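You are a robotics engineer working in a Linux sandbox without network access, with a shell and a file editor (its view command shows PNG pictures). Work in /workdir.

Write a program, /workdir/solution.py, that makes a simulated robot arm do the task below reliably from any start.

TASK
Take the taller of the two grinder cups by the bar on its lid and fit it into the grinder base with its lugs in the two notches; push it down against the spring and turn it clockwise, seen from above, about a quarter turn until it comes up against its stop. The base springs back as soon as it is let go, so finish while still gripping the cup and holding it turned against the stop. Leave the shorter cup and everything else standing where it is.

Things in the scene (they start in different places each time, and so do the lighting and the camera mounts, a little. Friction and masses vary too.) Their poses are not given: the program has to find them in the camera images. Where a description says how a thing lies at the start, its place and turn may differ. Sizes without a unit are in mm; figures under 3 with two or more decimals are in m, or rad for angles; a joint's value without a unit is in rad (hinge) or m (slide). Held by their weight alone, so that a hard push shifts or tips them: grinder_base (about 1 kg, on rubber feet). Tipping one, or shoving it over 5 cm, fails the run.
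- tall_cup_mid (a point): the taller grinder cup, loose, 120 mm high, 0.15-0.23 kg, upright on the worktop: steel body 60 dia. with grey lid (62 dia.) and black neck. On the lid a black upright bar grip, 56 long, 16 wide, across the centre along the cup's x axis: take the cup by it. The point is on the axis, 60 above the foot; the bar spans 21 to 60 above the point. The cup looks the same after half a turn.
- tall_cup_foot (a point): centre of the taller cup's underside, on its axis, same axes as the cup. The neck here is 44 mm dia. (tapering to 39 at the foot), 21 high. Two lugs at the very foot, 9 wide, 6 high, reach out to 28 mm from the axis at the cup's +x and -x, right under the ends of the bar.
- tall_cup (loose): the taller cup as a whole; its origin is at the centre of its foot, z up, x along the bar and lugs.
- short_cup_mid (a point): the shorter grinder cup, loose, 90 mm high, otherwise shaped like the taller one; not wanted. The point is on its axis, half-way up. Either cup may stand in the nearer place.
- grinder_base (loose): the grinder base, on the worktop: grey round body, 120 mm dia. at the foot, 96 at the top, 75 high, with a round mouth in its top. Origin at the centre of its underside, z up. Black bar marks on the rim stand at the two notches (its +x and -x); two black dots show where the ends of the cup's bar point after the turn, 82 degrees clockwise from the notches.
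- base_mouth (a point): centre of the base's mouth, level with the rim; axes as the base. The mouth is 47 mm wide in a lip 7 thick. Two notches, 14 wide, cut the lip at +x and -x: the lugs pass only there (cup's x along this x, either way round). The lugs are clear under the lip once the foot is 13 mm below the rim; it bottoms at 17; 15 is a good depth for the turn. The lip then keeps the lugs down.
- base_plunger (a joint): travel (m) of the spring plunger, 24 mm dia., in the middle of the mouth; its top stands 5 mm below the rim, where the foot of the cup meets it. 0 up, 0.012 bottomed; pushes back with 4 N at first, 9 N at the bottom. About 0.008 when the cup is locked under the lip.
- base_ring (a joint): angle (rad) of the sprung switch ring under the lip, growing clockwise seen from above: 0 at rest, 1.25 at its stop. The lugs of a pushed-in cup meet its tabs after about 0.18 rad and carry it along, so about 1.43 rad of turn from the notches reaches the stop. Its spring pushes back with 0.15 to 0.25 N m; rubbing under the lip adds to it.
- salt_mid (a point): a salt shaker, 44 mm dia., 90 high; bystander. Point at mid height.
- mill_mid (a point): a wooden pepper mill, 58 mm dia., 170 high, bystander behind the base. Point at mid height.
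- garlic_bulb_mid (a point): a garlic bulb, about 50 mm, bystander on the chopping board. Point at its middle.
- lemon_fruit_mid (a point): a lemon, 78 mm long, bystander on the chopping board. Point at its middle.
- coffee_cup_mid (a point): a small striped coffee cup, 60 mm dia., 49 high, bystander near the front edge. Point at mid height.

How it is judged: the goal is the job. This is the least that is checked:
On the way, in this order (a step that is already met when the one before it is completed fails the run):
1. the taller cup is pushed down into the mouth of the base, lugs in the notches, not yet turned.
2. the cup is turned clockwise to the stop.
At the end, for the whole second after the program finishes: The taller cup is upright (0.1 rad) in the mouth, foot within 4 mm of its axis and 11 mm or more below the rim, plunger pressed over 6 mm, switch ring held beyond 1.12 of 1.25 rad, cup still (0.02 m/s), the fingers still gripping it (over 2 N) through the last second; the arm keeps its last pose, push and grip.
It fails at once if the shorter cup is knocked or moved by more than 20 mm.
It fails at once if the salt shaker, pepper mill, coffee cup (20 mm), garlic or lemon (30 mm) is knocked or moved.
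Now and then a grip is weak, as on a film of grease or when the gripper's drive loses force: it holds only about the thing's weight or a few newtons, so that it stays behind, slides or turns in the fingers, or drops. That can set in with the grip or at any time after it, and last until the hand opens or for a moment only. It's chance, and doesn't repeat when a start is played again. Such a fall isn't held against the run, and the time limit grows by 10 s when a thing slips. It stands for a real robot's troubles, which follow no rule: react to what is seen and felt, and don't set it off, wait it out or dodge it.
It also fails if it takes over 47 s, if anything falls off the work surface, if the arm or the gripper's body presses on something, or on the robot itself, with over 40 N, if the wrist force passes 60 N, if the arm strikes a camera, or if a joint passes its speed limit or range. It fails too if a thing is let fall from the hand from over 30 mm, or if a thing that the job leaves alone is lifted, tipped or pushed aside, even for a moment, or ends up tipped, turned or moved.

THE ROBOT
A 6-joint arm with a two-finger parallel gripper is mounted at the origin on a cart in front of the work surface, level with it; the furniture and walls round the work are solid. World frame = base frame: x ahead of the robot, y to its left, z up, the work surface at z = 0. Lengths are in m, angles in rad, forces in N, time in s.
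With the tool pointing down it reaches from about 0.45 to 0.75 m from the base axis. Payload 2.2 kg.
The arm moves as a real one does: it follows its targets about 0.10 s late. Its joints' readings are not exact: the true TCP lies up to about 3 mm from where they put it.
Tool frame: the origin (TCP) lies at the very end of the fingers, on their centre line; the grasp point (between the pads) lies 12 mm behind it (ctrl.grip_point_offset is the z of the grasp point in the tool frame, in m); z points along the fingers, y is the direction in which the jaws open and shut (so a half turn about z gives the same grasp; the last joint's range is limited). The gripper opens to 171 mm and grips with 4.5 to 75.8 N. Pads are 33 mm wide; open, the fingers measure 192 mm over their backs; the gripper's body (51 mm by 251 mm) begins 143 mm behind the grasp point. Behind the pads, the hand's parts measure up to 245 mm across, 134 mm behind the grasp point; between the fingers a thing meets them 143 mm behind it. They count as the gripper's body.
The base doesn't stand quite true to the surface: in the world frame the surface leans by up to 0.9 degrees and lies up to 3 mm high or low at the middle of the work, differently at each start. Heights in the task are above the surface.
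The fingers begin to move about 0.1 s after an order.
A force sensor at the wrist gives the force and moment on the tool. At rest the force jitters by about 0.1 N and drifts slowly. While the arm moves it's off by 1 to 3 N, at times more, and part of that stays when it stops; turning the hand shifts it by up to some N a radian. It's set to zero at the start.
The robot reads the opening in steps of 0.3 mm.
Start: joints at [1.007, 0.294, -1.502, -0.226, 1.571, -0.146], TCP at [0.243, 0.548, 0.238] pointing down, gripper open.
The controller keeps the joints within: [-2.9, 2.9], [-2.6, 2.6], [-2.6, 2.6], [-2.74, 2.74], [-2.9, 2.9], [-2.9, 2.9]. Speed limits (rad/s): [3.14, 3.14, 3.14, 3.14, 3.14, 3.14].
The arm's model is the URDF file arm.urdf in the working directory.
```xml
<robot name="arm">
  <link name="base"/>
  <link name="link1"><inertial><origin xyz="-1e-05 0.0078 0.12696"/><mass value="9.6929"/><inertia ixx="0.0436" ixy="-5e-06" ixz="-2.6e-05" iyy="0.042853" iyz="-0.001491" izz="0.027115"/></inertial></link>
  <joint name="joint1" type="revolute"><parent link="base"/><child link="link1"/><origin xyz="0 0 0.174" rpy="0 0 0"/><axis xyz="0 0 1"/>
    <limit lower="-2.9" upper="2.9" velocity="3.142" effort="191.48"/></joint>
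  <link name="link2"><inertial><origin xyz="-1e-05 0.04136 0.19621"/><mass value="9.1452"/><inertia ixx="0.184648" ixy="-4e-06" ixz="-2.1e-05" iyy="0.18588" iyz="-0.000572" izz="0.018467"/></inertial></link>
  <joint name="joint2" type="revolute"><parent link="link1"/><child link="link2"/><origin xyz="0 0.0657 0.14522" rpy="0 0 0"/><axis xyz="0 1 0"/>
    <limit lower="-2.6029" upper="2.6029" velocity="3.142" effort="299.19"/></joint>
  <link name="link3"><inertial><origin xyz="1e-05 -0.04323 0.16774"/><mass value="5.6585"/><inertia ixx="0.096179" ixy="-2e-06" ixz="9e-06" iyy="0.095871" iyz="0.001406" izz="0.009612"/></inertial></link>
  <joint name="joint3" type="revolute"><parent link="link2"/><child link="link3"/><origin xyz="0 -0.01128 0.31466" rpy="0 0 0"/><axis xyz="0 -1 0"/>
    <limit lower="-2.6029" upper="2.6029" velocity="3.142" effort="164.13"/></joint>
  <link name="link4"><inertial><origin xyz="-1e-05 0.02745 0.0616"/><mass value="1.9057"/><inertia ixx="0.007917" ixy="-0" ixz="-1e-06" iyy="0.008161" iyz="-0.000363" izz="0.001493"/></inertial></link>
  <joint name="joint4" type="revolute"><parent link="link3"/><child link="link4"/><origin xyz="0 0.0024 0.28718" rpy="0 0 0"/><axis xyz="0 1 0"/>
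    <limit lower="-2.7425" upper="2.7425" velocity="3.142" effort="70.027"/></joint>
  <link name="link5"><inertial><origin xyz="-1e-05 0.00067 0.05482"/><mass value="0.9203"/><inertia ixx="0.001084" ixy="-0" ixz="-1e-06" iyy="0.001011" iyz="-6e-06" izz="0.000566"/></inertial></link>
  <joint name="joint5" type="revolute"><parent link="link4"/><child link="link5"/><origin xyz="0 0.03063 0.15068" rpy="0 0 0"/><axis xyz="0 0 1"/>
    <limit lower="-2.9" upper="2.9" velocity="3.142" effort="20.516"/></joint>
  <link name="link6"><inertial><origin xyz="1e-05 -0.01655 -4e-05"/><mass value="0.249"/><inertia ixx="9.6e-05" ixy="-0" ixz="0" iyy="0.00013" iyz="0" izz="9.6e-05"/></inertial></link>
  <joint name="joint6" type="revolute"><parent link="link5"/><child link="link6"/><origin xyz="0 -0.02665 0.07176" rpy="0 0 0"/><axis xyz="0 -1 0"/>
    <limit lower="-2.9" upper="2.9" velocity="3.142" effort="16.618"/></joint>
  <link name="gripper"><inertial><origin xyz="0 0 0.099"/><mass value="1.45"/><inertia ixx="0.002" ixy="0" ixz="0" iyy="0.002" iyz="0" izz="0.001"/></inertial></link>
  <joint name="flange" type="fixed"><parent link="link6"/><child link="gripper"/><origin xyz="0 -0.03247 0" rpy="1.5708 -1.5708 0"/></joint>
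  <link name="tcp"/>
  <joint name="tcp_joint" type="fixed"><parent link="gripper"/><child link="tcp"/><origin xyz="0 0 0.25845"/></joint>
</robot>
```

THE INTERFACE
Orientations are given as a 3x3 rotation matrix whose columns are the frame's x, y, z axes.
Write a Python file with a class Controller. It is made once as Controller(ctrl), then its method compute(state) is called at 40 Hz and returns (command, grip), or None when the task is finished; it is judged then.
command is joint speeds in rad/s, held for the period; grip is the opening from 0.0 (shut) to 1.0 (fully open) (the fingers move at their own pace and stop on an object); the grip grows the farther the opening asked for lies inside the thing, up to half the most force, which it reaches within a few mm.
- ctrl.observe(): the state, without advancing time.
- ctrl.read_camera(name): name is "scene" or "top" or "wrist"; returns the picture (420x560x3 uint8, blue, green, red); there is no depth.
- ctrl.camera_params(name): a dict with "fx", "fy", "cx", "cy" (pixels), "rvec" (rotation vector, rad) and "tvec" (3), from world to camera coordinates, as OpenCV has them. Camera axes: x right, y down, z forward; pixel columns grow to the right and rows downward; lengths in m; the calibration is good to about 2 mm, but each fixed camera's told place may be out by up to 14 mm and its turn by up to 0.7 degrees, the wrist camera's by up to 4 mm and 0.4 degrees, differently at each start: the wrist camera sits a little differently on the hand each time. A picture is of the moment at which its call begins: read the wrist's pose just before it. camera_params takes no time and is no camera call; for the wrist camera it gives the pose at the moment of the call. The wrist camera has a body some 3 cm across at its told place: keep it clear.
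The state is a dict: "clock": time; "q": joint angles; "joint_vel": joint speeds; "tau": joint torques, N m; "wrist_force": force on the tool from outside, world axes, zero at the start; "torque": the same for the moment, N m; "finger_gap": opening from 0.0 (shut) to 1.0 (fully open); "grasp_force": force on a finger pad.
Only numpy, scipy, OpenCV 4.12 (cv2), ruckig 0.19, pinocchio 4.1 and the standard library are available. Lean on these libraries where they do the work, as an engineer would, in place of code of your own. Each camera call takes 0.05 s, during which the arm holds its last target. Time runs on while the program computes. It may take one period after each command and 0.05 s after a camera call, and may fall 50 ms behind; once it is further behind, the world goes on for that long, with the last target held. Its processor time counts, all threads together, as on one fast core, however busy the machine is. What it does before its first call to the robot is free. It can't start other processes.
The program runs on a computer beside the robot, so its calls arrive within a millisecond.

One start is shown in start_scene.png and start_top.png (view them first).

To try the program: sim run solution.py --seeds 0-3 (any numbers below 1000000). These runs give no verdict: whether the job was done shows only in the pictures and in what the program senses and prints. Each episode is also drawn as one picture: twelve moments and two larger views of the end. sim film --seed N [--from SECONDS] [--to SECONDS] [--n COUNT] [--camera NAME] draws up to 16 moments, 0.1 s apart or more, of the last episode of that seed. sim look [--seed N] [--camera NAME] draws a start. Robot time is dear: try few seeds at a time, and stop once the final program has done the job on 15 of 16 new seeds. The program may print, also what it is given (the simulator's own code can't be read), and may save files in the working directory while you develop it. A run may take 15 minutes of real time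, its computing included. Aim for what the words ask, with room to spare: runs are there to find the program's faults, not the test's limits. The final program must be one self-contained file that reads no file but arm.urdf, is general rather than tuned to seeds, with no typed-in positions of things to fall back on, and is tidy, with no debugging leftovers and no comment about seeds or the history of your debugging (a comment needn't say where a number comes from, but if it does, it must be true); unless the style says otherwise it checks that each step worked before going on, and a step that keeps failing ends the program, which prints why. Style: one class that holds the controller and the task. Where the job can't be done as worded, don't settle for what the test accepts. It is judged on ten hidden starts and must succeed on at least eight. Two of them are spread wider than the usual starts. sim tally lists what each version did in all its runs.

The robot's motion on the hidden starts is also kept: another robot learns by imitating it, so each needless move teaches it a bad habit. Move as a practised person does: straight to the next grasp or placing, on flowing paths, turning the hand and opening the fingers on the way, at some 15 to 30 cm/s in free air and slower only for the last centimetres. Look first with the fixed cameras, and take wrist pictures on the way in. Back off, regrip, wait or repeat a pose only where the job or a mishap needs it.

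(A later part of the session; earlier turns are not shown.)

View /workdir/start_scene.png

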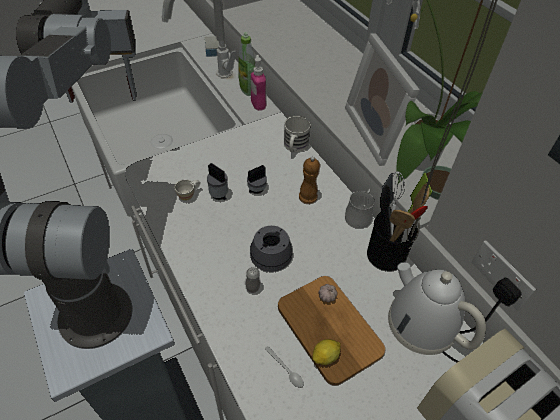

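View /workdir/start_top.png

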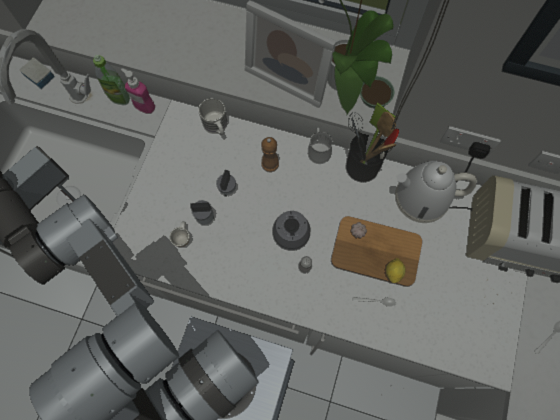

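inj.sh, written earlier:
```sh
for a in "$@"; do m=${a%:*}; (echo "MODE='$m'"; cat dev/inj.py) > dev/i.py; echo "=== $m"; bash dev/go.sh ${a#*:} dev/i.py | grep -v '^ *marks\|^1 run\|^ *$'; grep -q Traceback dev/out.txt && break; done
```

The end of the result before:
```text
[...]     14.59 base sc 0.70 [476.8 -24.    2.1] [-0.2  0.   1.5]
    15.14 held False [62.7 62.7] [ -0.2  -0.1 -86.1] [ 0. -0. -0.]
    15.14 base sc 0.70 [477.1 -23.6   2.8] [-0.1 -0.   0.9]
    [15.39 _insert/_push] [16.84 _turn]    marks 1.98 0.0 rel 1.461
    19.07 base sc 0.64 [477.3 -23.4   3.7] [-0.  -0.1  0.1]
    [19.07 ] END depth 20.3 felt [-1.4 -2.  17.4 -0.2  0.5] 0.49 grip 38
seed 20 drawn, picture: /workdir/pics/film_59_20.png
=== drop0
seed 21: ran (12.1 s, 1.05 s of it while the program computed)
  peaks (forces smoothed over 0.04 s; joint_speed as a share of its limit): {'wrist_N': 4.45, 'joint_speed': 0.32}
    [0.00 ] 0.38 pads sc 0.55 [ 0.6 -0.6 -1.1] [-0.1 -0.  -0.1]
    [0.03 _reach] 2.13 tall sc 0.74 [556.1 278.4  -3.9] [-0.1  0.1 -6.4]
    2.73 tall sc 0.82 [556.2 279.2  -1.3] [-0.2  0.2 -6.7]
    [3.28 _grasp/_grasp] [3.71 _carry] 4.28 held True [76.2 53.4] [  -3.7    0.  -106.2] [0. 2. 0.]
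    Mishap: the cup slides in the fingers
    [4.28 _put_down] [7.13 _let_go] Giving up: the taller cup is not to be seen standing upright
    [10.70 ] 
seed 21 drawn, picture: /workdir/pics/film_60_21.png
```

```bash
cd /workdir; python3 dev/log.py 21 3.9 7.3 4|cut -c1-140; python3 dev/log.py 17 4.4 5.3 3|cut -c1-140; python3 -c "
import pickle,cv2,numpy as np
R=[]
for s in (17,21):
  d=pickle.load(open(f'data/r{s}.pkl','rb'));R.append(np.hstack(d['end']))
d=pickle.load(open('data/r16.pkl','rb'));R.append(np.hstack([v[2]['picture'] for v in d['V'][5:7]]))
cv2.imwrite('m.png',np.vstack(R))"
```

View /workdir/m.png

```text
3.91 _carry [556.5 279.5  97.0] -0.116 [ -1.6   0.0 -12.0] -0.116 F [ 0.6 -0.3 -1.7] M 0.01 -0.11 -0.000 g 15.9 37.8
4.01 _carry [556.5 279.5 116.5] -0.116 [ -4.7  -1.1 -26.3] -0.116 F [-1.1 -0.6 -4.3] M -0.06 0.11 -0.001 g 15.9 37.8
4.11 _carry [556.5 279.5 143.0] -0.116 [ -3.3  -0.7 -33.6] -0.116 F [ 0.4 -1.2 -2.6] M -0.00 -0.02 0.006 g 15.9 38.0
4.21 _carry [556.8 277.1 181.6] -0.121 [ -1.7   2.4 -44.4] -0.116 F [ 0.3 -1.1 -0.3] M -0.02 0.01 0.001 g 17.2 38.0
4.36 put_down [556.8 277.1 180.8] -0.121 [2.9 2.8 0.5] -0.117 F [-0.0  0.6  3.9] M -0.01 0.07 -0.010 g 17.5 38.0
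4.46 put_down [556.7 277.3 175.2] -0.121 [ 3.7  1.3 13.3] -0.120 F [ 0.7 -0.9  4.5] M -0.03 -0.04 0.008 g 12.3 38.0
4.56 put_down [556.6 277.7 163.1] -0.121 [-0.5 -0.6 13.6] -0.121 F [-0.2 -0.6  0.9] M -0.03 0.03 0.002 g 2.5 0.0
4.66 put_down [556.5 278.2 146.9] -0.121 [-2.0 -1.7 14.7] -0.122 F [-0.7  0.8 -0.3] M -0.02 0.02 0.004 g 0.5 0.0
4.76 put_down [556.4 278.7 131.3] -0.121 [-1.7 -2.1 14.6] -0.123 F [ 0.5 -0.5  0.6] M -0.04 -0.02 -0.004 g 0.5 0.0
4.86 put_down [556.3 279.0 121.0] -0.121 [-2.5 -2.2  8.2] -0.123 F [ 0.5 -0.2 -0.5] M -0.00 0.00 -0.011 g 0.5 0.0
4.96 put_down [556.2 279.2 117.2] -0.121 [-3.5 -2.2 -0.3] -0.123 F [-0.0  0.1 -1.5] M -0.02 0.00 -0.001 g 0.5 0.0
5.06 put_down [556.2 279.2 116.9] -0.121 [-2.5 -1.6 -3.6] -0.122 F [ 0.1 -0.2 -1.1] M -0.01 0.02 0.010 g 0.5 0.0
5.16 put_down [556.2 279.2 116.7] -0.121 [-0.2 -0.4 -0.8] -0.122 F [0.7 0.1 1.0] M 0.02 -0.04 0.006 g 0.5 0.0
5.26 put_down [556.2 279.2 116.0] -0.121 [-0.3 -0.3  0.2] -0.122 F [-0.0 -0.1 -0.2] M -0.02 0.04 0.002 g 0.5 0.0
5.36 put_down [556.2 279.2 114.6] -0.121 [ 0.4 -0.1  2.1] -0.121 F [ 0.3 -0.3  0.1] M -0.02 0.02 0.011 g 0.5 0.0
5.46 put_down [556.2 279.2 112.8] -0.121 [1.5 0.4 4.3] -0.121 F [0.3 0.0 1.1] M -0.01 -0.00 0.004 g 0.5 0.0
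5.56 put_down [556.2 279.2 110.8] -0.121 [1.0 0.2 3.7] -0.121 F [ 0.1 -0.1  0.5] M -0.02 0.03 -0.003 g 0.5 0.0
5.66 put_down [556.2 279.2 108.8] -0.121 [ 0.3 -0.1  2.7] -0.121 F [ 0.2  0.1 -0.0] M -0.02 0.02 0.001 g 0.5 0.0
5.76 put_down [556.2 279.2 106.8] -0.121 [ 0.4 -0.0  2.7] -0.121 F [ 0.6 -0.1 -0.3] M -0.02 0.01 -0.004 g 0.5 0.0
5.86 put_down [556.2 279.2 104.8] -0.121 [0.4 0.0 2.7] -0.121 F [ 0.5 -0.5  0.1] M -0.01 0.01 0.006 g 0.5 0.0
5.96 put_down [556.2 279.2 102.8] -0.121 [0.4 0.0 2.6] -0.121 F [-0.3 -0.6  0.2] M -0.01 0.01 0.017 g 0.5 0.0
6.06 put_down [556.2 279.2 100.8] -0.121 [ 0.4 -0.0  2.6] -0.121 F [-0.1 -0.4 -0.1] M -0.02 0.01 0.002 g 0.5 0.0
6.16 put_down [556.2 279.2  98.8] -0.121 [ 0.4 -0.0  2.6] -0.121 F [-0.3 -0.2  0.2] M -0.01 0.01 0.009 g 0.5 0.0
6.26 put_down [556.2 279.2  96.8] -0.121 [ 0.4 -0.0  2.6] -0.121 F [-0.2 -0.5  0.3] M -0.01 0.01 0.015 g 0.5 0.0
6.36 put_down [556.2 279.2  94.8] -0.121 [ 0.4 -0.0  2.6] -0.121 F [ 0.2 -0.3 -0.1] M -0.02 0.00 0.007 g 0.5 0.0
6.46 put_down [556.2 279.2  92.8] -0.121 [ 0.4 -0.0  2.6] -0.121 F [-0.0 -0.4  0.2] M -0.02 0.01 0.014 g 0.5 0.0
6.56 put_down [556.2 279.2  90.8] -0.121 [ 0.4 -0.1  2.6] -0.121 F [ 0.6 -0.5 -0.2] M -0.02 0.01 0.006 g 0.5 0.0
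6.66 put_down [556.2 279.2  88.8] -0.121 [ 0.4 -0.0  2.6] -0.121 F [ 0.1 -0.5  0.0] M -0.01 0.02 0.013 g 0.5 0.0
6.76 put_down [556.2 279.2  86.9] -0.121 [ 0.4 -0.0  2.5] -0.121 F [-0.1 -0.3  0.1] M -0.02 0.01 0.010 g 0.5 0.0
6.86 put_down [556.2 279.2  85.6] -0.121 [ 0.3 -0.1  1.9] -0.121 F [ 0.1 -0.0  0.1] M -0.02 0.01 0.005 g 0.5 0.0
6.96 put_down [556.2 279.2  84.8] -0.121 [ 0.2 -0.1  1.0] -0.121 F [ 0.2 -0.1 -0.1] M -0.01 0.02 0.010 g 0.5 0.0
7.06 put_down [556.2 279.2  84.7] -0.121 [ 0.3 -0.1  0.4] -0.121 F [ 0.2 -0.5 -0.1] M -0.01 0.02 0.012 g 0.5 0.0
7.16 _let_go [556.2 279.2  84.8] -0.121 [ 0.3 -0.0  0.2] -0.121 F [ 0.5 -0.4  0.2] M -0.01 0.03 0.004 g 0.5 0.0
7.26 _let_go [556.2 279.2  88.6] -0.121 [ 0.4 -0.0 -3.5] -0.121 F [ 0.5 -0.5  0.1] M -0.02 0.02 0.008 g 1.4 0.0
4.40 _carry [439.8 153.4 206.0] 0.089 [-21.7  25.5   1.6] 0.116 F [ 1.0  0.5 -1.7] M -0.00 0.05 0.029 g 15.9 37.8
4.47 _carry [453.4 137.4 206.0] 0.072 [-23.0  24.9  -0.3] 0.098 F [ 0.7  0.3 -3.2] M -0.04 0.07 0.027 g 15.9 37.8
4.55 _carry [467.0 121.4 206.0] 0.055 [-23.1  24.8  -0.9] 0.081 F [ 0.6 -1.4 -2.6] M -0.04 0.04 0.020 g 15.9 37.8
4.62 _carry [480.6 105.4 206.0] 0.039 [-22.7  24.8  -0.8] 0.064 F [ 1.1  0.6 -1.5] M -0.03 0.02 0.026 g 15.9 38.0
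4.70 _carry [494.2  89.4 206.0] 0.022 [-22.5  24.8  -0.8] 0.047 F [ 0.8  0.0 -1.5] M -0.03 0.05 0.016 g 16.4 38.0
4.78 _carry [507.8  73.4 206.0] 0.005 [-21.7  24.8  -0.0] 0.030 F [1.1 0.3 0.2] M -0.03 0.02 0.023 g 17.2 38.0
4.85 _carry [521.4  57.4 206.0] -0.012 [-21.5  24.8  -0.0] 0.014 F [ 1.5 -0.3  0.3] M -0.04 0.05 0.026 g 17.5 38.0
4.92 _carry [535.0  41.4 206.0] -0.028 [-21.1  24.8   0.1] -0.003 F [1.6 0.5 0.2] M -0.03 0.02 0.020 g 16.7 38.0
5.00 _carry [548.6  25.4 206.0] -0.045 [-21.1  24.8  -0.1] -0.020 F [0.5 0.8 0.3] M -0.04 0.03 0.011 g 9.6 38.0
5.08 _let_go [548.6  25.4 206.5] -0.045 [-7.6  8.8 -0.9] -0.036 F [ 2.7 -1.0  0.3] M -0.10 -0.07 0.024 g 2.5 0.0
5.15 _let_go [548.6  25.4 209.9] -0.045 [-0.4 -2.1 -5.4] -0.049 F [ 2.5 -5.3 -0.1] M -0.57 -0.20 0.010 g 1.6 0.0
5.22 _let_go [548.6  25.4 217.1] -0.045 [ -1.5  -0.5 -12.6] -0.046 F [ 0.2  1.0 -1.3] M 0.11 0.07 0.014 g 8.7 0.0
5.30 _let_go [548.6  25.4 225.5] -0.045 [ -1.9  -0.5 -15.4] -0.046 F [ 0.3 -0.4 -2.3] M -0.08 0.08 0.014 g 17.8 0.0
```

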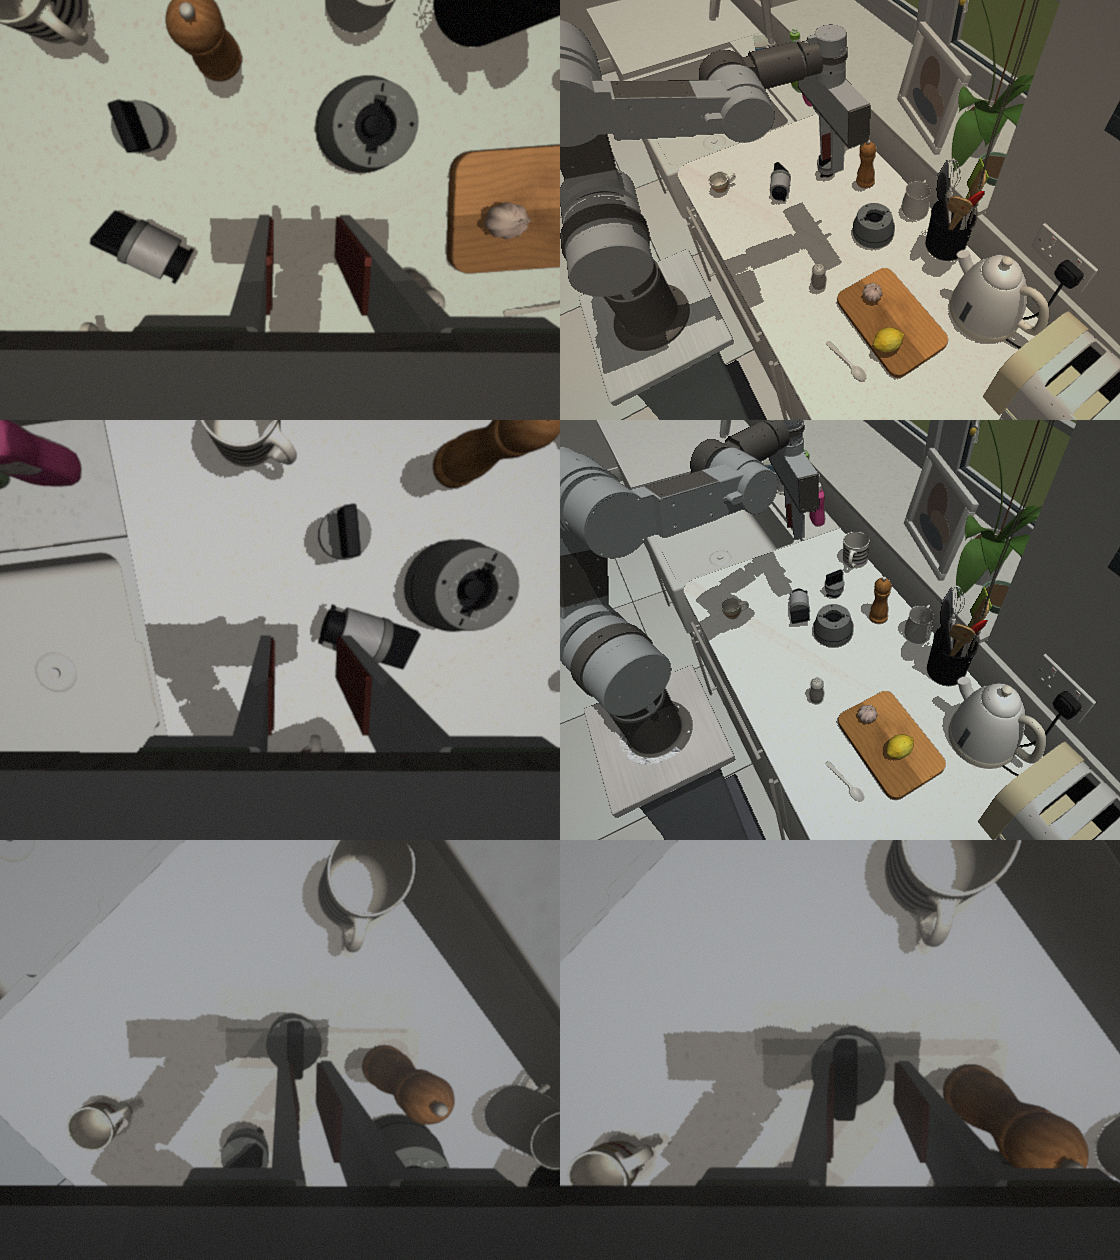

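```bash
cd /workdir; PYTHONPATH=dev python3 - <<'E'
from ed import *
rep('        self.dbg=(score,unmoved)\n','')
between('    def _put_down(self):','    def _let_go(','''    def _put_down(self):
        """Take the load off a badly held cup; returns whether the fingers are still round its bar."""
        try:
            self._check_held()
            yield from (self._unwind() if self.in_mouth else self._set_back())
        except RuntimeWarning:
            self._halt()
            return False
        return True

    def _unwind(self):
        """Back to the notches and up to the plunger's top, or the springs would throw the cup out."""
        self._see_base((yield from self._wrist_picture()), 0.008)
        notches = self._yaw(self.base, self.goal[3] + STOP_TURN / 2)
        yield from self._until(self._stroke(np.r_[self.goal[:3], notches]))
        raised = np.r_[self._hand()[:3, 3] + (0, 0, PLUNGER_TRAVEL), notches]
        yield from self._until(self._stroke(raised, speed=0.04), self._check_held)
        self.cup = self.base @ self._pose((0, 0, RIM - PLUNGER_DEPTH), 0)

    def _set_back(self):
        """Stand the cup where it was taken from."""
        self.rest = None
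        if np.linalg.norm(self.goal[:2] - self.cup[:2, 3]) > 0.04:
            self.cup = self._pose(self.home, self.goal[3])
            lifted = self._stroke(np.r_[self.goal[:2], self._carry_level(), self.goal[3]])
            back = self._stroke(np.r_[self.home[:2], self.goal[2:]], start=lifted - 0.2)
            yield from self._until(back - 0.2, self._check_held)
        near = np.r_[self.cup[:2, 3], self.cup[2, 3] - self.held[2, 3] + 0.012, self.goal[3]]
        if near[2] < self.goal[2]:
            yield from self._until(self._stroke(near, speed=0.2), self._check_held)
        self.rest = np.mean(self.wrenches, axis=0)
        end = self._stroke(np.r_[self.goal[:2], self.cup[2, 3] + GRASP_HEIGHT, self.goal[3]], speed=0.025)
        while self.time < end and self._felt()[2] < 5:
            yield from self._tick()
            self._check_held()
        self._halt()

''')
rep('if self._gap() < BAR_WIDTH / 2:\n            raise','if self._gap() < BAR_WIDTH - 0.003:\n            raise')
rep('())], 0.010, HIDDEN','())], 0.016, HIDDEN')
rep('''1e-4 * np.eye(6), error)
''','''1e-4 * np.eye(6), error)
            q[2] = min(q[2], -0.15)     # the elbow stays bent
''')
rep('''self._felt()[5] > 0.15:
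''','''self._felt()[5] > 0.15:
                print(f"Done: turned {STOP_TURN - left:.2f} rad from the notches, held with "
                      f"{self._felt()[5]:.2f} N m and a push of {self._felt()[2]:.0f} N")
''')
E
sed -i "s/drop0=('_carry',.3)/drop0=('_carry',-.1)/; s/s.t0+.2)/s.t0+.65)/; s/s.t0+.5)/s.t0+.8)/" dev/inj.py; bash dev/inj.sh drop0:22; sed -n 1,300p solution.py
```

```text
=== drop0
seed 22: ran (14.65 s, 0.3 s of it while the program computed)
  peaks (forces smoothed over 0.04 s; joint_speed as a share of its limit): {'wrist_N': 20.44, 'joint_speed': 0.42}
    [0.00 ] 0.36 pads sc 0.38 [-1.9 -0.8 -3.8] [-0.  -0.   0.1]
    [0.03 _reach] 2.43 tall sc 0.77 [485.1 114.1  -3.4] [-0.1  0.  -3.1]
    3.03 tall sc 0.85 [484.8 114.4  -1.7] [-0.2  0.1 -3.5]
    [3.58 _grasp/_grasp] [4.01 _carry] 4.58 held True 0 [   2.8    0.  -119.6] [ 0. -0.  0.]
    Mishap: the cup slides in the fingers
    [4.58 _put_down/_set_back] [4.76 _let_go] [5.53 _reach] 5.83 tall sc 0.79 [484.1 114.2  -2.8] [-0.   0.1 -3.7]
    6.45 tall sc 0.85 [483.8 114.3  -3. ] [-0.1  0.1 -3.4]
    [7.00 _grasp/_grasp] [7.42 _carry] 8.00 tall sc 0.85 [ -1.4  -0.1 -86.6] [0. 0. 0.]
    8.00 held False 0 [ -1.4  -0.1 -86.6] [0. 0. 0.]
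    [8.70 _carry/_aim/_aim] 8.80 held False 0 [ -1.4  -0.1 -86.6] [0. 0. 0.]
    8.80 base sc 0.68 [604.4 -18.7  -0.6] [-0.2  0.1 10.6]
    9.32 held False 0 [ -1.4  -0.1 -86.6] [0. 0. 0.]
    9.32 base sc 0.74 [603.9 -18.3  -0.6] [-0.1  0.1 10.7]
    [9.57 _insert/_push] [11.03 _turn]    marks 1.99 0.0 rel 1.457
    13.25 base sc 0.78 [603.4 -18.2  -0. ] [-0.   0.1  9.6]
    Done: turned 1.45 rad from the notches, held with 0.47 N m and a push of 17 N
    [13.25 ] END depth 20.0 felt [-1.6 -0.7 17.  -0.5  0.6] 0.47 grip 38
seed 22 drawn, picture: /workdir/pics/film_61_22.png
"""Fit the taller grinder cup into the grinder base and hold it turned against the stop.

Things are found by matching their outlines: roughly with the fixed cameras, then
finely with the wrist camera on the way in. The hand's path is a sum of overlapping
jerk-limited strokes. The push and the turn are ended by feel.
"""
from collections import deque

import cv2
import numpy as np
import pinocchio as pin
import ruckig

DT = 0.025
LAG = 0.115                 # from a command to the arm getting there
JOINT_SPEED = 2.6
JOINT6_RANGE = (-2.3, 2.55)
MAX_GAP = 0.171
OPEN_GAP = 0.044
HAND_ROW = 318              # the hand fills the wrist picture below this row
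SENSOR_ARM = 0.345          # from the wrist's force sensor to the foot of the held cup
TOOL_DOWN = np.diag([1.0, -1.0, -1.0, 1.0])

TALL, SHORT = 0.120, 0.090
BAR_WIDTH, BAR_HEIGHT = 0.016, 0.039
LID = TALL - BAR_HEIGHT
RIM = 0.075
MARK_RADIUS = 0.041
PLUNGER_DEPTH, PLUNGER_TRAVEL = 0.005, 0.012
STOP_TURN = 1.43

GRASP_HEIGHT = LID + 0.005  # of the fingertips above the cup's foot
CARRY_HEIGHT = 0.120        # of the cup's foot: over everything near but the mill
MILL_CARRY_HEIGHT = 0.195
MILL_BERTH = 0.080          # between the axes of the carried cup and the mill
AIM_HEIGHT = 0.016          # of the cup's foot over the rim for the last picture
LOOK_HEIGHT = 0.235         # of the fingertips when first looking at the cup
FREE_SPEED = 0.28
FIRM_GRIP = 20.0
BOTTOMED = 12.5             # more than the plunger's spring can push back
PRESS = 19.0                # keeps the base's feet from sliding during the turn
ATTEMPTS = 4

# How far a fitted pose is expected to lie from its first guess: x, y, z, roll, pitch, yaw.
OPEN_SPREAD = (0.01, 0.01, 0.005, 0.002, 0.002, 0.2)
HIDDEN_SPREAD = (0.01, 0.01, 0.0008, 0.002, 0.002, 0.2)    # a half-hidden thing tells little of its height
HELD_SPREAD = (0.001, 0.0001, 0.0001, 0.0001, 0.001, 0.0001)
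MOUNT_SPREAD = (0.003, 0.003, 0.003, 0.002, 0.002, 0.002)


class Controller:
    """The task is a generator, advanced by one step in each control period.

    A step raises RuntimeWarning for a mishap that a new grip can mend, and
    RuntimeError for one that ends the program.
    """

    def __init__(self, ctrl):
        cv2.setNumThreads(1)
        self.ctrl = ctrl
        self.model = pin.buildModelFromUrdf("arm.urdf")
        self.data = self.model.createData()
        self.tcp_frame = self.model.getFrameId("tcp")
        self.shapes = self._make_shapes()
        self.state = None
        self.gap_order = MAX_GAP
        self.mount = np.eye(4)      # correction of the wrist camera's told pose on the hand
        self.base = self.cup = self.short_cup = self.mill = None    # poses in the world
        self.home = None            # where the cup last stood on the worktop
        self.held = None            # pose of the cup in the hand
        self.shifted = False        # the cup has moved in the fingers
        self.in_mouth = False
        self.rest = None            # wrench before the present contact; None in free air
        self.task = self._run()

    def compute(self, state):
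        self.state = state
        try:
            return next(self.task), self.gap_order / MAX_GAP
        except StopIteration:
            return None
        except RuntimeError as reason:
            print(f"Giving up: {reason}")
            return None

    # ---------------------------------------------------------------- task

    def _run(self):
        self._start_path()
        yield from self._tick()
        self._survey()
        self._calibrate_wrist_camera()
        round_bar = False
        for _ in range(ATTEMPTS):
            try:
                if not round_bar:
                    yield from self._reach()
                yield from self._grasp()
                if not self.in_mouth:
                    yield from self._carry()
                yield from self._insert()
                yield from self._turn()
                return
            except RuntimeWarning as mishap:
                print(f"Mishap: {mishap}")
            self._halt()
            round_bar = self.held is not None and (yield from self._put_down())
            yield from self._let_go(round_bar)
        raise RuntimeError(f"{ATTEMPTS} attempts have failed")

    def _reach(self):
        """Swing over the cup and come down round its bar, aiming by wrist pictures."""
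        self.gap_order = OPEN_GAP
        arrival = self._stroke(np.r_[self.cup[:3, 3] + (0, 0, LOOK_HEIGHT), self._grasp_yaw()])
        lowered = self._stroke(self._over_cup(GRASP_HEIGHT), speed=0.14, start=arrival - 0.4)
        views = []
        for moment, span in ((arrival - 0.3, 0.036), (lowered - 0.8, 0.008)):
            yield from self._until(moment)
            views.append((yield from self._wrist_picture()))
            if not self._see_cup(views, span):
                raise RuntimeWarning("the cup is not where it was expected")
            if self.cup[2, 3] < 0.7 * (SHORT - TALL):
                raise RuntimeError("seen from close by, this is not the taller cup")
            self._stroke(self._over_cup(GRASP_HEIGHT), duration=0.35)
        if self.cup[2, 3] < RIM / 2:
            self.home = self.cup[:3, 3].copy()
        yield from self._until(lowered - 0.15)

    def _grasp(self):
        self.gap_order = 0.0
        deadline = self.time + 0.9
        while not self._grip_firm():
            if self.time > deadline:
                break
            yield from self._tick()
        x, _, z = (np.linalg.inv(self._hand()) @ self.cup)[:3, 3]
        self.held, self.shifted = self._pose((x, 0, z), 0), False
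        yield from self._until(self.time + 0.05, self._check_grip)

    def _carry(self):
        """Lift the cup and bring it, lugs over the notches, to just above the mouth."""
        lifted = self._stroke(np.r_[self.goal[:2], self._carry_level(), self.goal[3]])
        above = np.r_[self.base[:2, 3], self.goal[2], self._entry_yaw(self.goal[3])]
        arrival = self._stroke(above, start=lifted - 0.42)
        self._stroke(self._over_mouth(AIM_HEIGHT), duration=0.75, start=max(lifted, arrival - 0.35))
        yield from self._until(lifted - 0.4, self._check_grip)
        self._see_held_cup((yield from self._wrist_picture()), trim=True)
        if self.shifted:
            raise RuntimeWarning("the cup slides in the fingers")
        # From here on the mouth is the nearest safe place to renew a weak grip.
        yield from self._until(arrival - 0.25, self._check_held)
        yield from self._aim(0.036)

    def _aim(self, span):
        """Close in on the mouth until a picture shows that little is left to correct."""
        for _ in range(6):
            view = yield from self._wrist_picture()
            self._check_held()
            self._see_held_cup(view)
            if not self._see_base(view, span):          # the cup still hides it
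                yield from self._until(self.time + 0.15, self._check_held)
                continue
            goal = self._over_mouth(AIM_HEIGHT)
            close = span < 0.02 and (np.abs(goal - self.goal) < (0.004, 0.004, 0.008, 0.06)).all()
            span = 0.008
            self._stroke(goal, duration=0.2 if close else 0.45)
            if close:
                yield from self._until(self._stroke(self._over_mouth(0.008), duration=0.4) - 0.15)
                return
            yield from self._until(self._path_end() - 0.12, self._check_held)
        raise RuntimeError("the cup cannot be lined up with the mouth")

    def _insert(self):
        """Push the cup in; if it comes to stand on the rim instead, aim once more."""
        yield from self._push()
        if not self.in_mouth:
            print("Mishap: the cup stands on the rim")
            yield from self._until(self._stroke(self.goal + (0, 0, AIM_HEIGHT, 0)), self._check_held)
            self.rest = None
            yield from self._aim(0.012)
            yield from self._push()
        if not self.in_mouth:
            raise RuntimeWarning("the cup does not go into the mouth")
        if self.shifted:
            raise RuntimeWarning("the cup has moved in the fingers")

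    def _push(self):
        """Go down, the slower the more it pushes back, until the cup bottoms on something."""
        self.rest = np.mean(self.wrenches, axis=0)
        free_until = self._depth(0)
        while self._felt()[2] < BOTTOMED:
            self._check_held()
            if self._felt()[2] < 2:
                free_until = self._depth(0)
            if self._depth(LID) > 0.028:
                raise RuntimeError("nothing pushes back where the base should be")
            yield from self._press(min(0.025, 0.0017 * (16 - self._felt()[2])))
        self._halt()
        if self._depth(LID) < PLUNGER_DEPTH:        # too high, unless the cup hangs low in the fingers
            self._see_held_cup((yield from self._wrist_picture()))
        sprung = self.in_mouth or self._depth(0) - free_until > PLUNGER_TRAVEL / 2
        self.in_mouth = sprung and self._depth(-self.held[2, 3]) > 0.010

    def _turn(self):
        """Turn clockwise, pressing, until the stop is felt and the dots on the rim confirm it."""
        left = STOP_TURN
        for attempt in range(ATTEMPTS):
            if self.state["q"][5] + left > 2.78:
                raise RuntimeError("the wrist has no turn left")
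            force = PRESS + 4 * attempt
            slowing = self._stroke(self.goal - (0, 0, 0, max(left - 0.05, 0)), spin=1.2)
            end = self._stroke(self.goal - (0, 0, 0, 0.15), spin=0.2, start=slowing - 0.3)
            while self.time < slowing:
                yield from self._hold_down(force)
            drag = np.mean(self.wrenches, axis=0)[5]
            while self.time < end and self.state["torque"][2] < drag + 0.08:
                yield from self._hold_down(force)
            self._halt()
            for _ in range(6):
                yield from self._hold_down(force)
            view = yield from self._wrist_picture()
            self._check_grip()
            if not self._see_base(view, 0.008):
                left = 0.0
                continue
            left = self.goal[3] + STOP_TURN - self._yaw(self.base, self.goal[3] + 1.0)
            if left < 0.05 and self._felt()[5] > 0.15:
                print(f"Done: turned {STOP_TURN - left:.2f} rad from the notches, held with "
                      f"{self._felt()[5]:.2f} N m and a push of {self._felt()[2]:.0f} N")
                return
        raise RuntimeError("the cup does not come up against the stop")

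    def _put_down(self):
        """Take the load off a badly held cup; returns whether the fingers are still round its bar."""
        try:
            self._check_held()
            yield from (self._unwind() if self.in_mouth else self._set_back())
        except RuntimeWarning:
            self._halt()
            return False
        return True

    def _unwind(self):
        """Back to the notches and up to the plunger's top, or the springs would throw the cup out."""
        self._see_base((yield from self._wrist_picture()), 0.008)
        notches = self._yaw(self.base, self.goal[3] + STOP_TURN / 2)
        yield from self._until(self._stroke(np.r_[self.goal[:3], notches]))
        raised = np.r_[self._hand()[:3, 3] + (0, 0, PLUNGER_TRAVEL), notches]
        yield from self._until(self._stroke(raised, speed=0.04), self._check_held)
        self.cup = self.base @ self._pose((0, 0, RIM - PLUNGER_DEPTH), 0)

    def _set_back(self):
        """Stand the cup where it was taken from."""
        self.rest = None
        if np.linalg.norm(self.goal[:2] - self.cup[:2, 3]) > 0.04:
            self.cup = self._pose(self.home, self.goal[3])
            lifted = self._stroke(np.r_[self.goal[:2], self._carry_level(), self.goal[3]])
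            back = self._stroke(np.r_[self.home[:2], self.goal[2:]], start=lifted - 0.2)
            yield from self._until(back - 0.2, self._check_held)
        near = np.r_[self.cup[:2, 3], self.cup[2, 3] - self.held[2, 3] + 0.012, self.goal[3]]
        if near[2] < self.goal[2]:
            yield from self._until(self._stroke(near, speed=0.2), self._check_held)
        self.rest = np.mean(self.wrenches, axis=0)
        end = self._stroke(np.r_[self.goal[:2], self.cup[2, 3] + GRASP_HEIGHT, self.goal[3]], speed=0.025)
        while self.time < end and self._felt()[2] < 5:
            yield from self._tick()
            self._check_held()
        self._halt()

    def _let_go(self, round_bar):
        """Open the hand and see where the cup stands now."""
        self.gap_order = OPEN_GAP
        self.held = self.rest = None
        if round_bar:
            yield from self._until(self.time + 0.4)
            self._see_cup([(yield from self._wrist_picture())], 0.016, HIDDEN_SPREAD)
            yield from self._until(self._stroke(self._over_cup(GRASP_HEIGHT), speed=0.1))
        else:
            risen = self._stroke(np.r_[self.goal[:2], max(self.goal[2], LOOK_HEIGHT), self.goal[3]])
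            yield from self._until(max(risen, self.time + 0.6))
            for _ in range(ATTEMPTS):
                if self._find_lost_cup((yield from self._wrist_picture())):
                    return
                yield from self._until(self.time + 0.3)         # it may still be rocking
            raise RuntimeError("the taller cup is not to be seen standing upright")

    def _grip_firm(self):
        return self.state["grasp_force"] > FIRM_GRIP and abs(self._gap() - BAR_WIDTH) < 0.003

    def _check_held(self):
        if self._gap() < BAR_WIDTH - 0.003:
            raise RuntimeWarning("the cup is not in the fingers")

    def _check_grip(self):
        self._check_held()
        if not (self._grip_firm() or any(self.grips)):
            raise RuntimeWarning("the grip is weak")

    def _over_cup(self, height):
        """Hand place with the fingertips at a height over the cup's foot, pads along the bar."""
```

```bash
cd /workdir; PYTHONPATH=dev python3 - <<'E'
from ed import *
rep('''        while not self._grip_firm():
            if self.time > deadline:
                break
''','''        while self.time < deadline and not self._grip_firm():
''')
E
sim run solution.py --seeds 1000-1007
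```

```text
seed 1000: ran (11.49 s, 0.24 s of it while the program computed)
  peaks (forces smoothed over 0.04 s; joint_speed as a share of its limit): {'wrist_N': 19.27, 'joint_speed': 0.39}
  printed:
    Done: turned 1.46 rad from the notches, held with 0.60 N m and a push of 16 N
seed 1001: ran (11.26 s, 0.26 s of it while the program computed)
  peaks (forces smoothed over 0.04 s; joint_speed as a share of its limit): {'wrist_N': 21.19, 'joint_speed': 0.39}
  printed:
    Done: turned 1.46 rad from the notches, held with 0.53 N m and a push of 18 N
seed 1002: ran (11.17 s, 0.22 s of it while the program computed)
  peaks (forces smoothed over 0.04 s; joint_speed as a share of its limit): {'wrist_N': 20.61, 'joint_speed': 0.44}
  printed:
    Done: turned 1.46 rad from the notches, held with 0.49 N m and a push of 18 N
seed 1003: ran (10.96 s, 0.26 s of it while the program computed)
  peaks (forces smoothed over 0.04 s; joint_speed as a share of its limit): {'wrist_N': 18.55, 'joint_speed': 0.38}
  printed:
    Done: turned 1.46 rad from the notches, held with 0.52 N m and a push of 17 N
seed 1004: ran (10.94 s, 0.24 s of it while the program computed)
  peaks (forces smoothed over 0.04 s; joint_speed as a share of its limit): {'wrist_N': 23.21, 'joint_speed': 0.44}
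  printed:
    Done: turned 1.46 rad from the notches, held with 0.63 N m and a push of 18 N
seed 1005: ran (11.02 s, 0.23 s of it while the program computed)
  peaks (forces smoothed over 0.04 s; joint_speed as a share of its limit): {'wrist_N': 19.53, 'joint_speed': 0.38}
  printed:
    Done: turned 1.45 rad from the notches, held with 0.56 N m and a push of 17 N
seed 1006: ran (11.17 s, 0.24 s of it while the program computed)
  peaks (forces smoothed over 0.04 s; joint_speed as a share of its limit): {'wrist_N': 22.15, 'joint_speed': 0.38}
  printed:
    Done: turned 1.46 rad from the notches, held with 0.54 N m and a push of 17 N
seed 1007: ran (11.15 s, 0.23 s of it while the program computed)
  peaks (forces smoothed over 0.04 s; joint_speed as a share of its limit): {'wrist_N': 21.02, 'joint_speed': 0.38}
  printed:
    Done: turned 1.45 rad from the notches, held with 0.50 N m and a push of 17 N
seed 1000 drawn, picture: /workdir/pics/film_69_1000.png
seed 1001 drawn, picture: /workdir/pics/film_69_1001.png
seed 1002 drawn, picture: /workdir/pics/film_69_1002.png
seed 1003 drawn, picture: /workdir/pics/film_69_1003.png
seed 1004 drawn, picture: /workdir/pics/film_69_1004.png
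seed 1005 drawn, picture: /workdir/pics/film_69_1005.png
seed 1006 drawn, picture: /workdir/pics/film_69_1006.png
seed 1007 drawn, picture: /workdir/pics/film_69_1007.png
8 run
```

```bash
cd /workdir; ls pics/film_*_1015.png 2>/dev/null || sim run solution.py --seeds 1008-1015 | grep -v 'drawn\|printed'
python3 -c "
import cv2,glob,numpy as np
T=[]
for s in range(1000,1016):
    a=cv2.imread(sorted(glob.glob(f'pics/film_*_{s}.png'))[-1])
    r=lambda k:cv2.resize(k,(240,220),interpolation=cv2.INTER_CUBIC)
    w=r((255*(a[820:985,230:410]/255)**.6).astype(np.uint8));cv2.putText(w,str(s),(3,18),0,.6,(0,0,255),2)
    T.append(np.hstack([r(a[55:205,65:230]),r(a[505:655,965:1130]),w]))
cv2.imwrite('m.png',np.vstack([np.hstack(T[i:i+2]) for i in range(0,16,2)]))"
```

View /workdir/m.png

```text
seed 1008: ran (10.78 s, 0.23 s of it while the program computed)
  peaks (forces smoothed over 0.04 s; joint_speed as a share of its limit): {'wrist_N': 25.13, 'joint_speed': 0.43}
    Done: turned 1.46 rad from the notches, held with 0.54 N m and a push of 18 N
seed 1009: ran (11.12 s, 0.27 s of it while the program computed)
  peaks (forces smoothed over 0.04 s; joint_speed as a share of its limit): {'wrist_N': 19.43, 'joint_speed': 0.38}
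    Done: turned 1.45 rad from the notches, held with 0.42 N m and a push of 17 N
seed 1010: ran (13.01 s, 0.26 s of it while the program computed)
  peaks (forces smoothed over 0.04 s; joint_speed as a share of its limit): {'wrist_N': 20.06, 'joint_speed': 0.38}
    Mishap: the grip is weak
    Done: turned 1.47 rad from the notches, held with 0.55 N m and a push of 17 N
seed 1011: ran (10.74 s, 0.24 s of it while the program computed)
  peaks (forces smoothed over 0.04 s; joint_speed as a share of its limit): {'wrist_N': 20.03, 'joint_speed': 0.38}
    Done: turned 1.46 rad from the notches, held with 0.51 N m and a push of 16 N
seed 1012: ran (11.18 s, 0.26 s of it while the program computed)
  peaks (forces smoothed over 0.04 s; joint_speed as a share of its limit): {'wrist_N': 20.79, 'joint_speed': 0.38}
    Done: turned 1.46 rad from the notches, held with 0.52 N m and a push of 18 N
seed 1013: ran (11.38 s, 0.23 s of it while the program computed)
  peaks (forces smoothed over 0.04 s; joint_speed as a share of its limit): {'wrist_N': 18.51, 'joint_speed': 0.38}
    Done: turned 1.45 rad from the notches, held with 0.51 N m and a push of 17 N
seed 1014: ran (10.92 s, 0.27 s of it while the program computed)
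  peaks (forces smoothed over 0.04 s; joint_speed as a share of its limit): {'wrist_N': 20.19, 'joint_speed': 0.46}
    Done: turned 1.46 rad from the notches, held with 0.57 N m and a push of 17 N
seed 1015: ran (11.45 s, 0.25 s of it while the program computed)
  peaks (forces smoothed over 0.04 s; joint_speed as a share of its limit): {'wrist_N': 21.01, 'joint_speed': 0.38}
    Done: turned 1.47 rad from the notches, held with 0.71 N m and a push of 17 N
8 run
```

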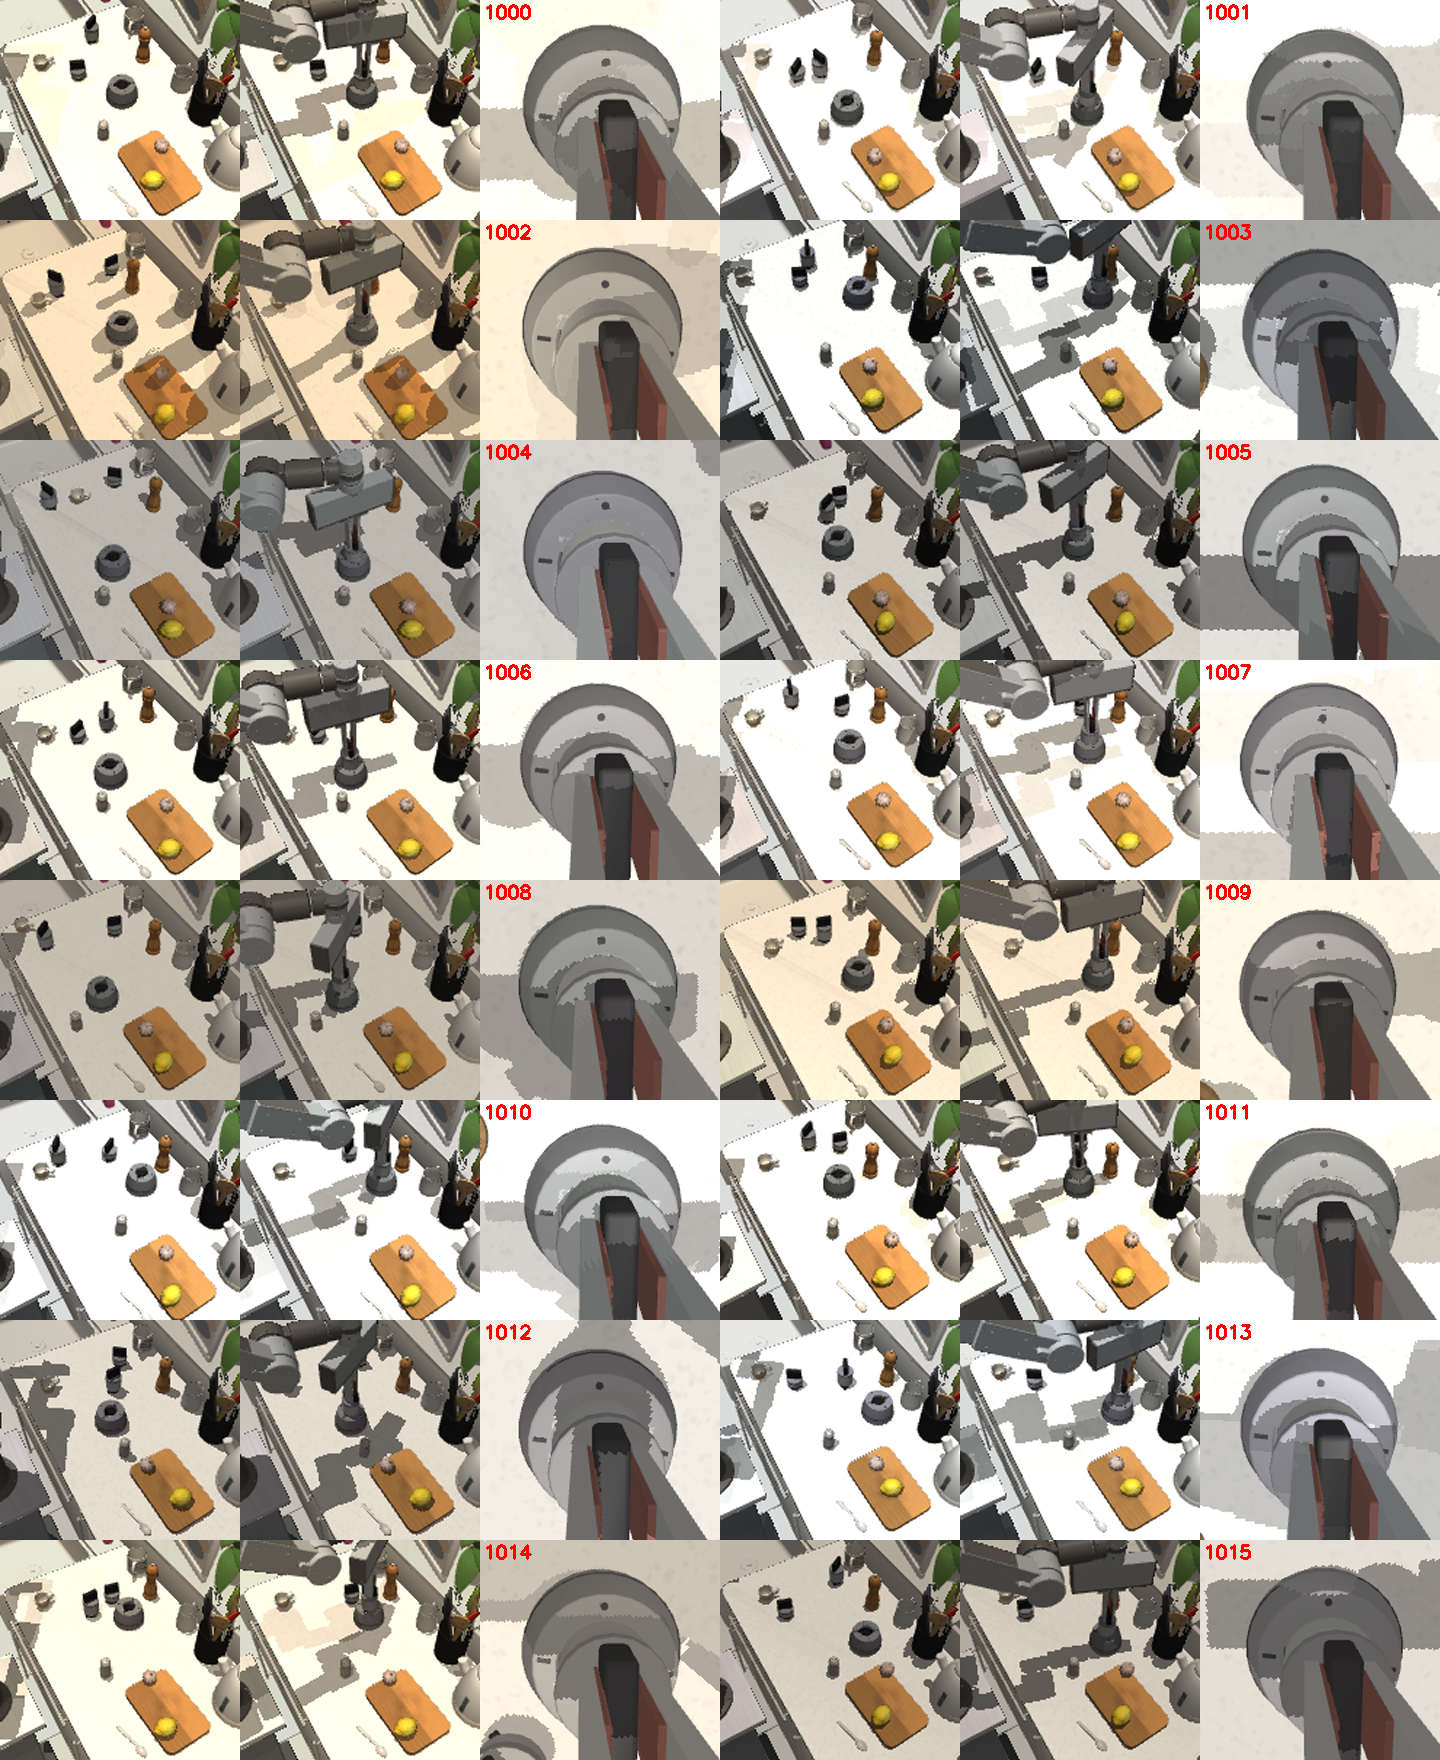

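```bash
cd /workdir; sim tally | tail -30; grep -n -i 'dbg\|seed\|pickle\|open(\|print(' solution.py; python3 - <<'E'
import re
s=open('solution.py').read()
print([n for n in set(re.findall(r'def (\w+)',s)+re.findall(r'^([A-Z_0-9]+) =',s,re.M)) if len(re.findall(r'\b'+n+r'\b',s))<2], s.count('\n'), s.count('\nclass '))
E
```

```text
versions 1-10: 50 runs
version 11, dev/dbg.py: 1 runs, on seeds 18; peak wrist force 4 N, highest fall 0 mm, largest shift of a thing to be left alone 0 mm
version 12, dev/dbg.py: 1 runs, on seeds 19; peak wrist force 4 N, highest fall 0 mm, largest shift of a thing to be left alone 0 mm
version 13, dev/dbg.py: 1 runs, on seeds 20; peak wrist force 4 N, highest fall 0 mm, largest shift of a thing to be left alone 0 mm
version 14, dev/dbg.py: 1 runs, on seeds 21; peak wrist force 4 N, highest fall 23 mm, largest shift of a thing to be left alone 0 mm
version 15, dev/dbg.py: 1 runs, on seeds 16; peak wrist force 25 N, highest fall 0 mm, largest shift of a thing to be left alone 1 mm
version 16, dev/dbg.py: 1 runs, on seeds 17; peak wrist force 5 N, highest fall 80 mm, largest shift of a thing to be left alone 0 mm
version 17, dev/dbg.py: 1 runs, on seeds 18; peak wrist force 23 N, highest fall 0 mm, largest shift of a thing to be left alone 0 mm
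version 18, dev/dbg.py: 1 runs, on seeds 19; peak wrist force 22 N, highest fall 0 mm, largest shift of a thing to be left alone 0 mm
version 19, dev/dbg.py: 1 runs, on seeds 20; peak wrist force 22 N, highest fall 0 mm, largest shift of a thing to be left alone 0 mm
version 20, dev/dbg.py: 1 runs, on seeds 21; peak wrist force 4 N, highest fall 23 mm, largest shift of a thing to be left alone 0 mm
version 21, dev/dbg.py: 1 runs, on seeds 22; peak wrist force 20 N, highest fall 0 mm, largest shift of a thing to be left alone 0 mm
version 22, solution.py as it stands: 16 runs, on seeds 1000-1015; peak wrist force 25 N, highest fall 0 mm, largest shift of a thing to be left alone 1 mm
83:            print(f"Giving up: {reason}")
105:                print(f"Mishap: {mishap}")
175:            print("Mishap: the cup stands on the rim")
226:                print(f"Done: turned {STOP_TURN - left:.2f} rad from the notches, held with "
['compute', '__init__'] 761 1
```

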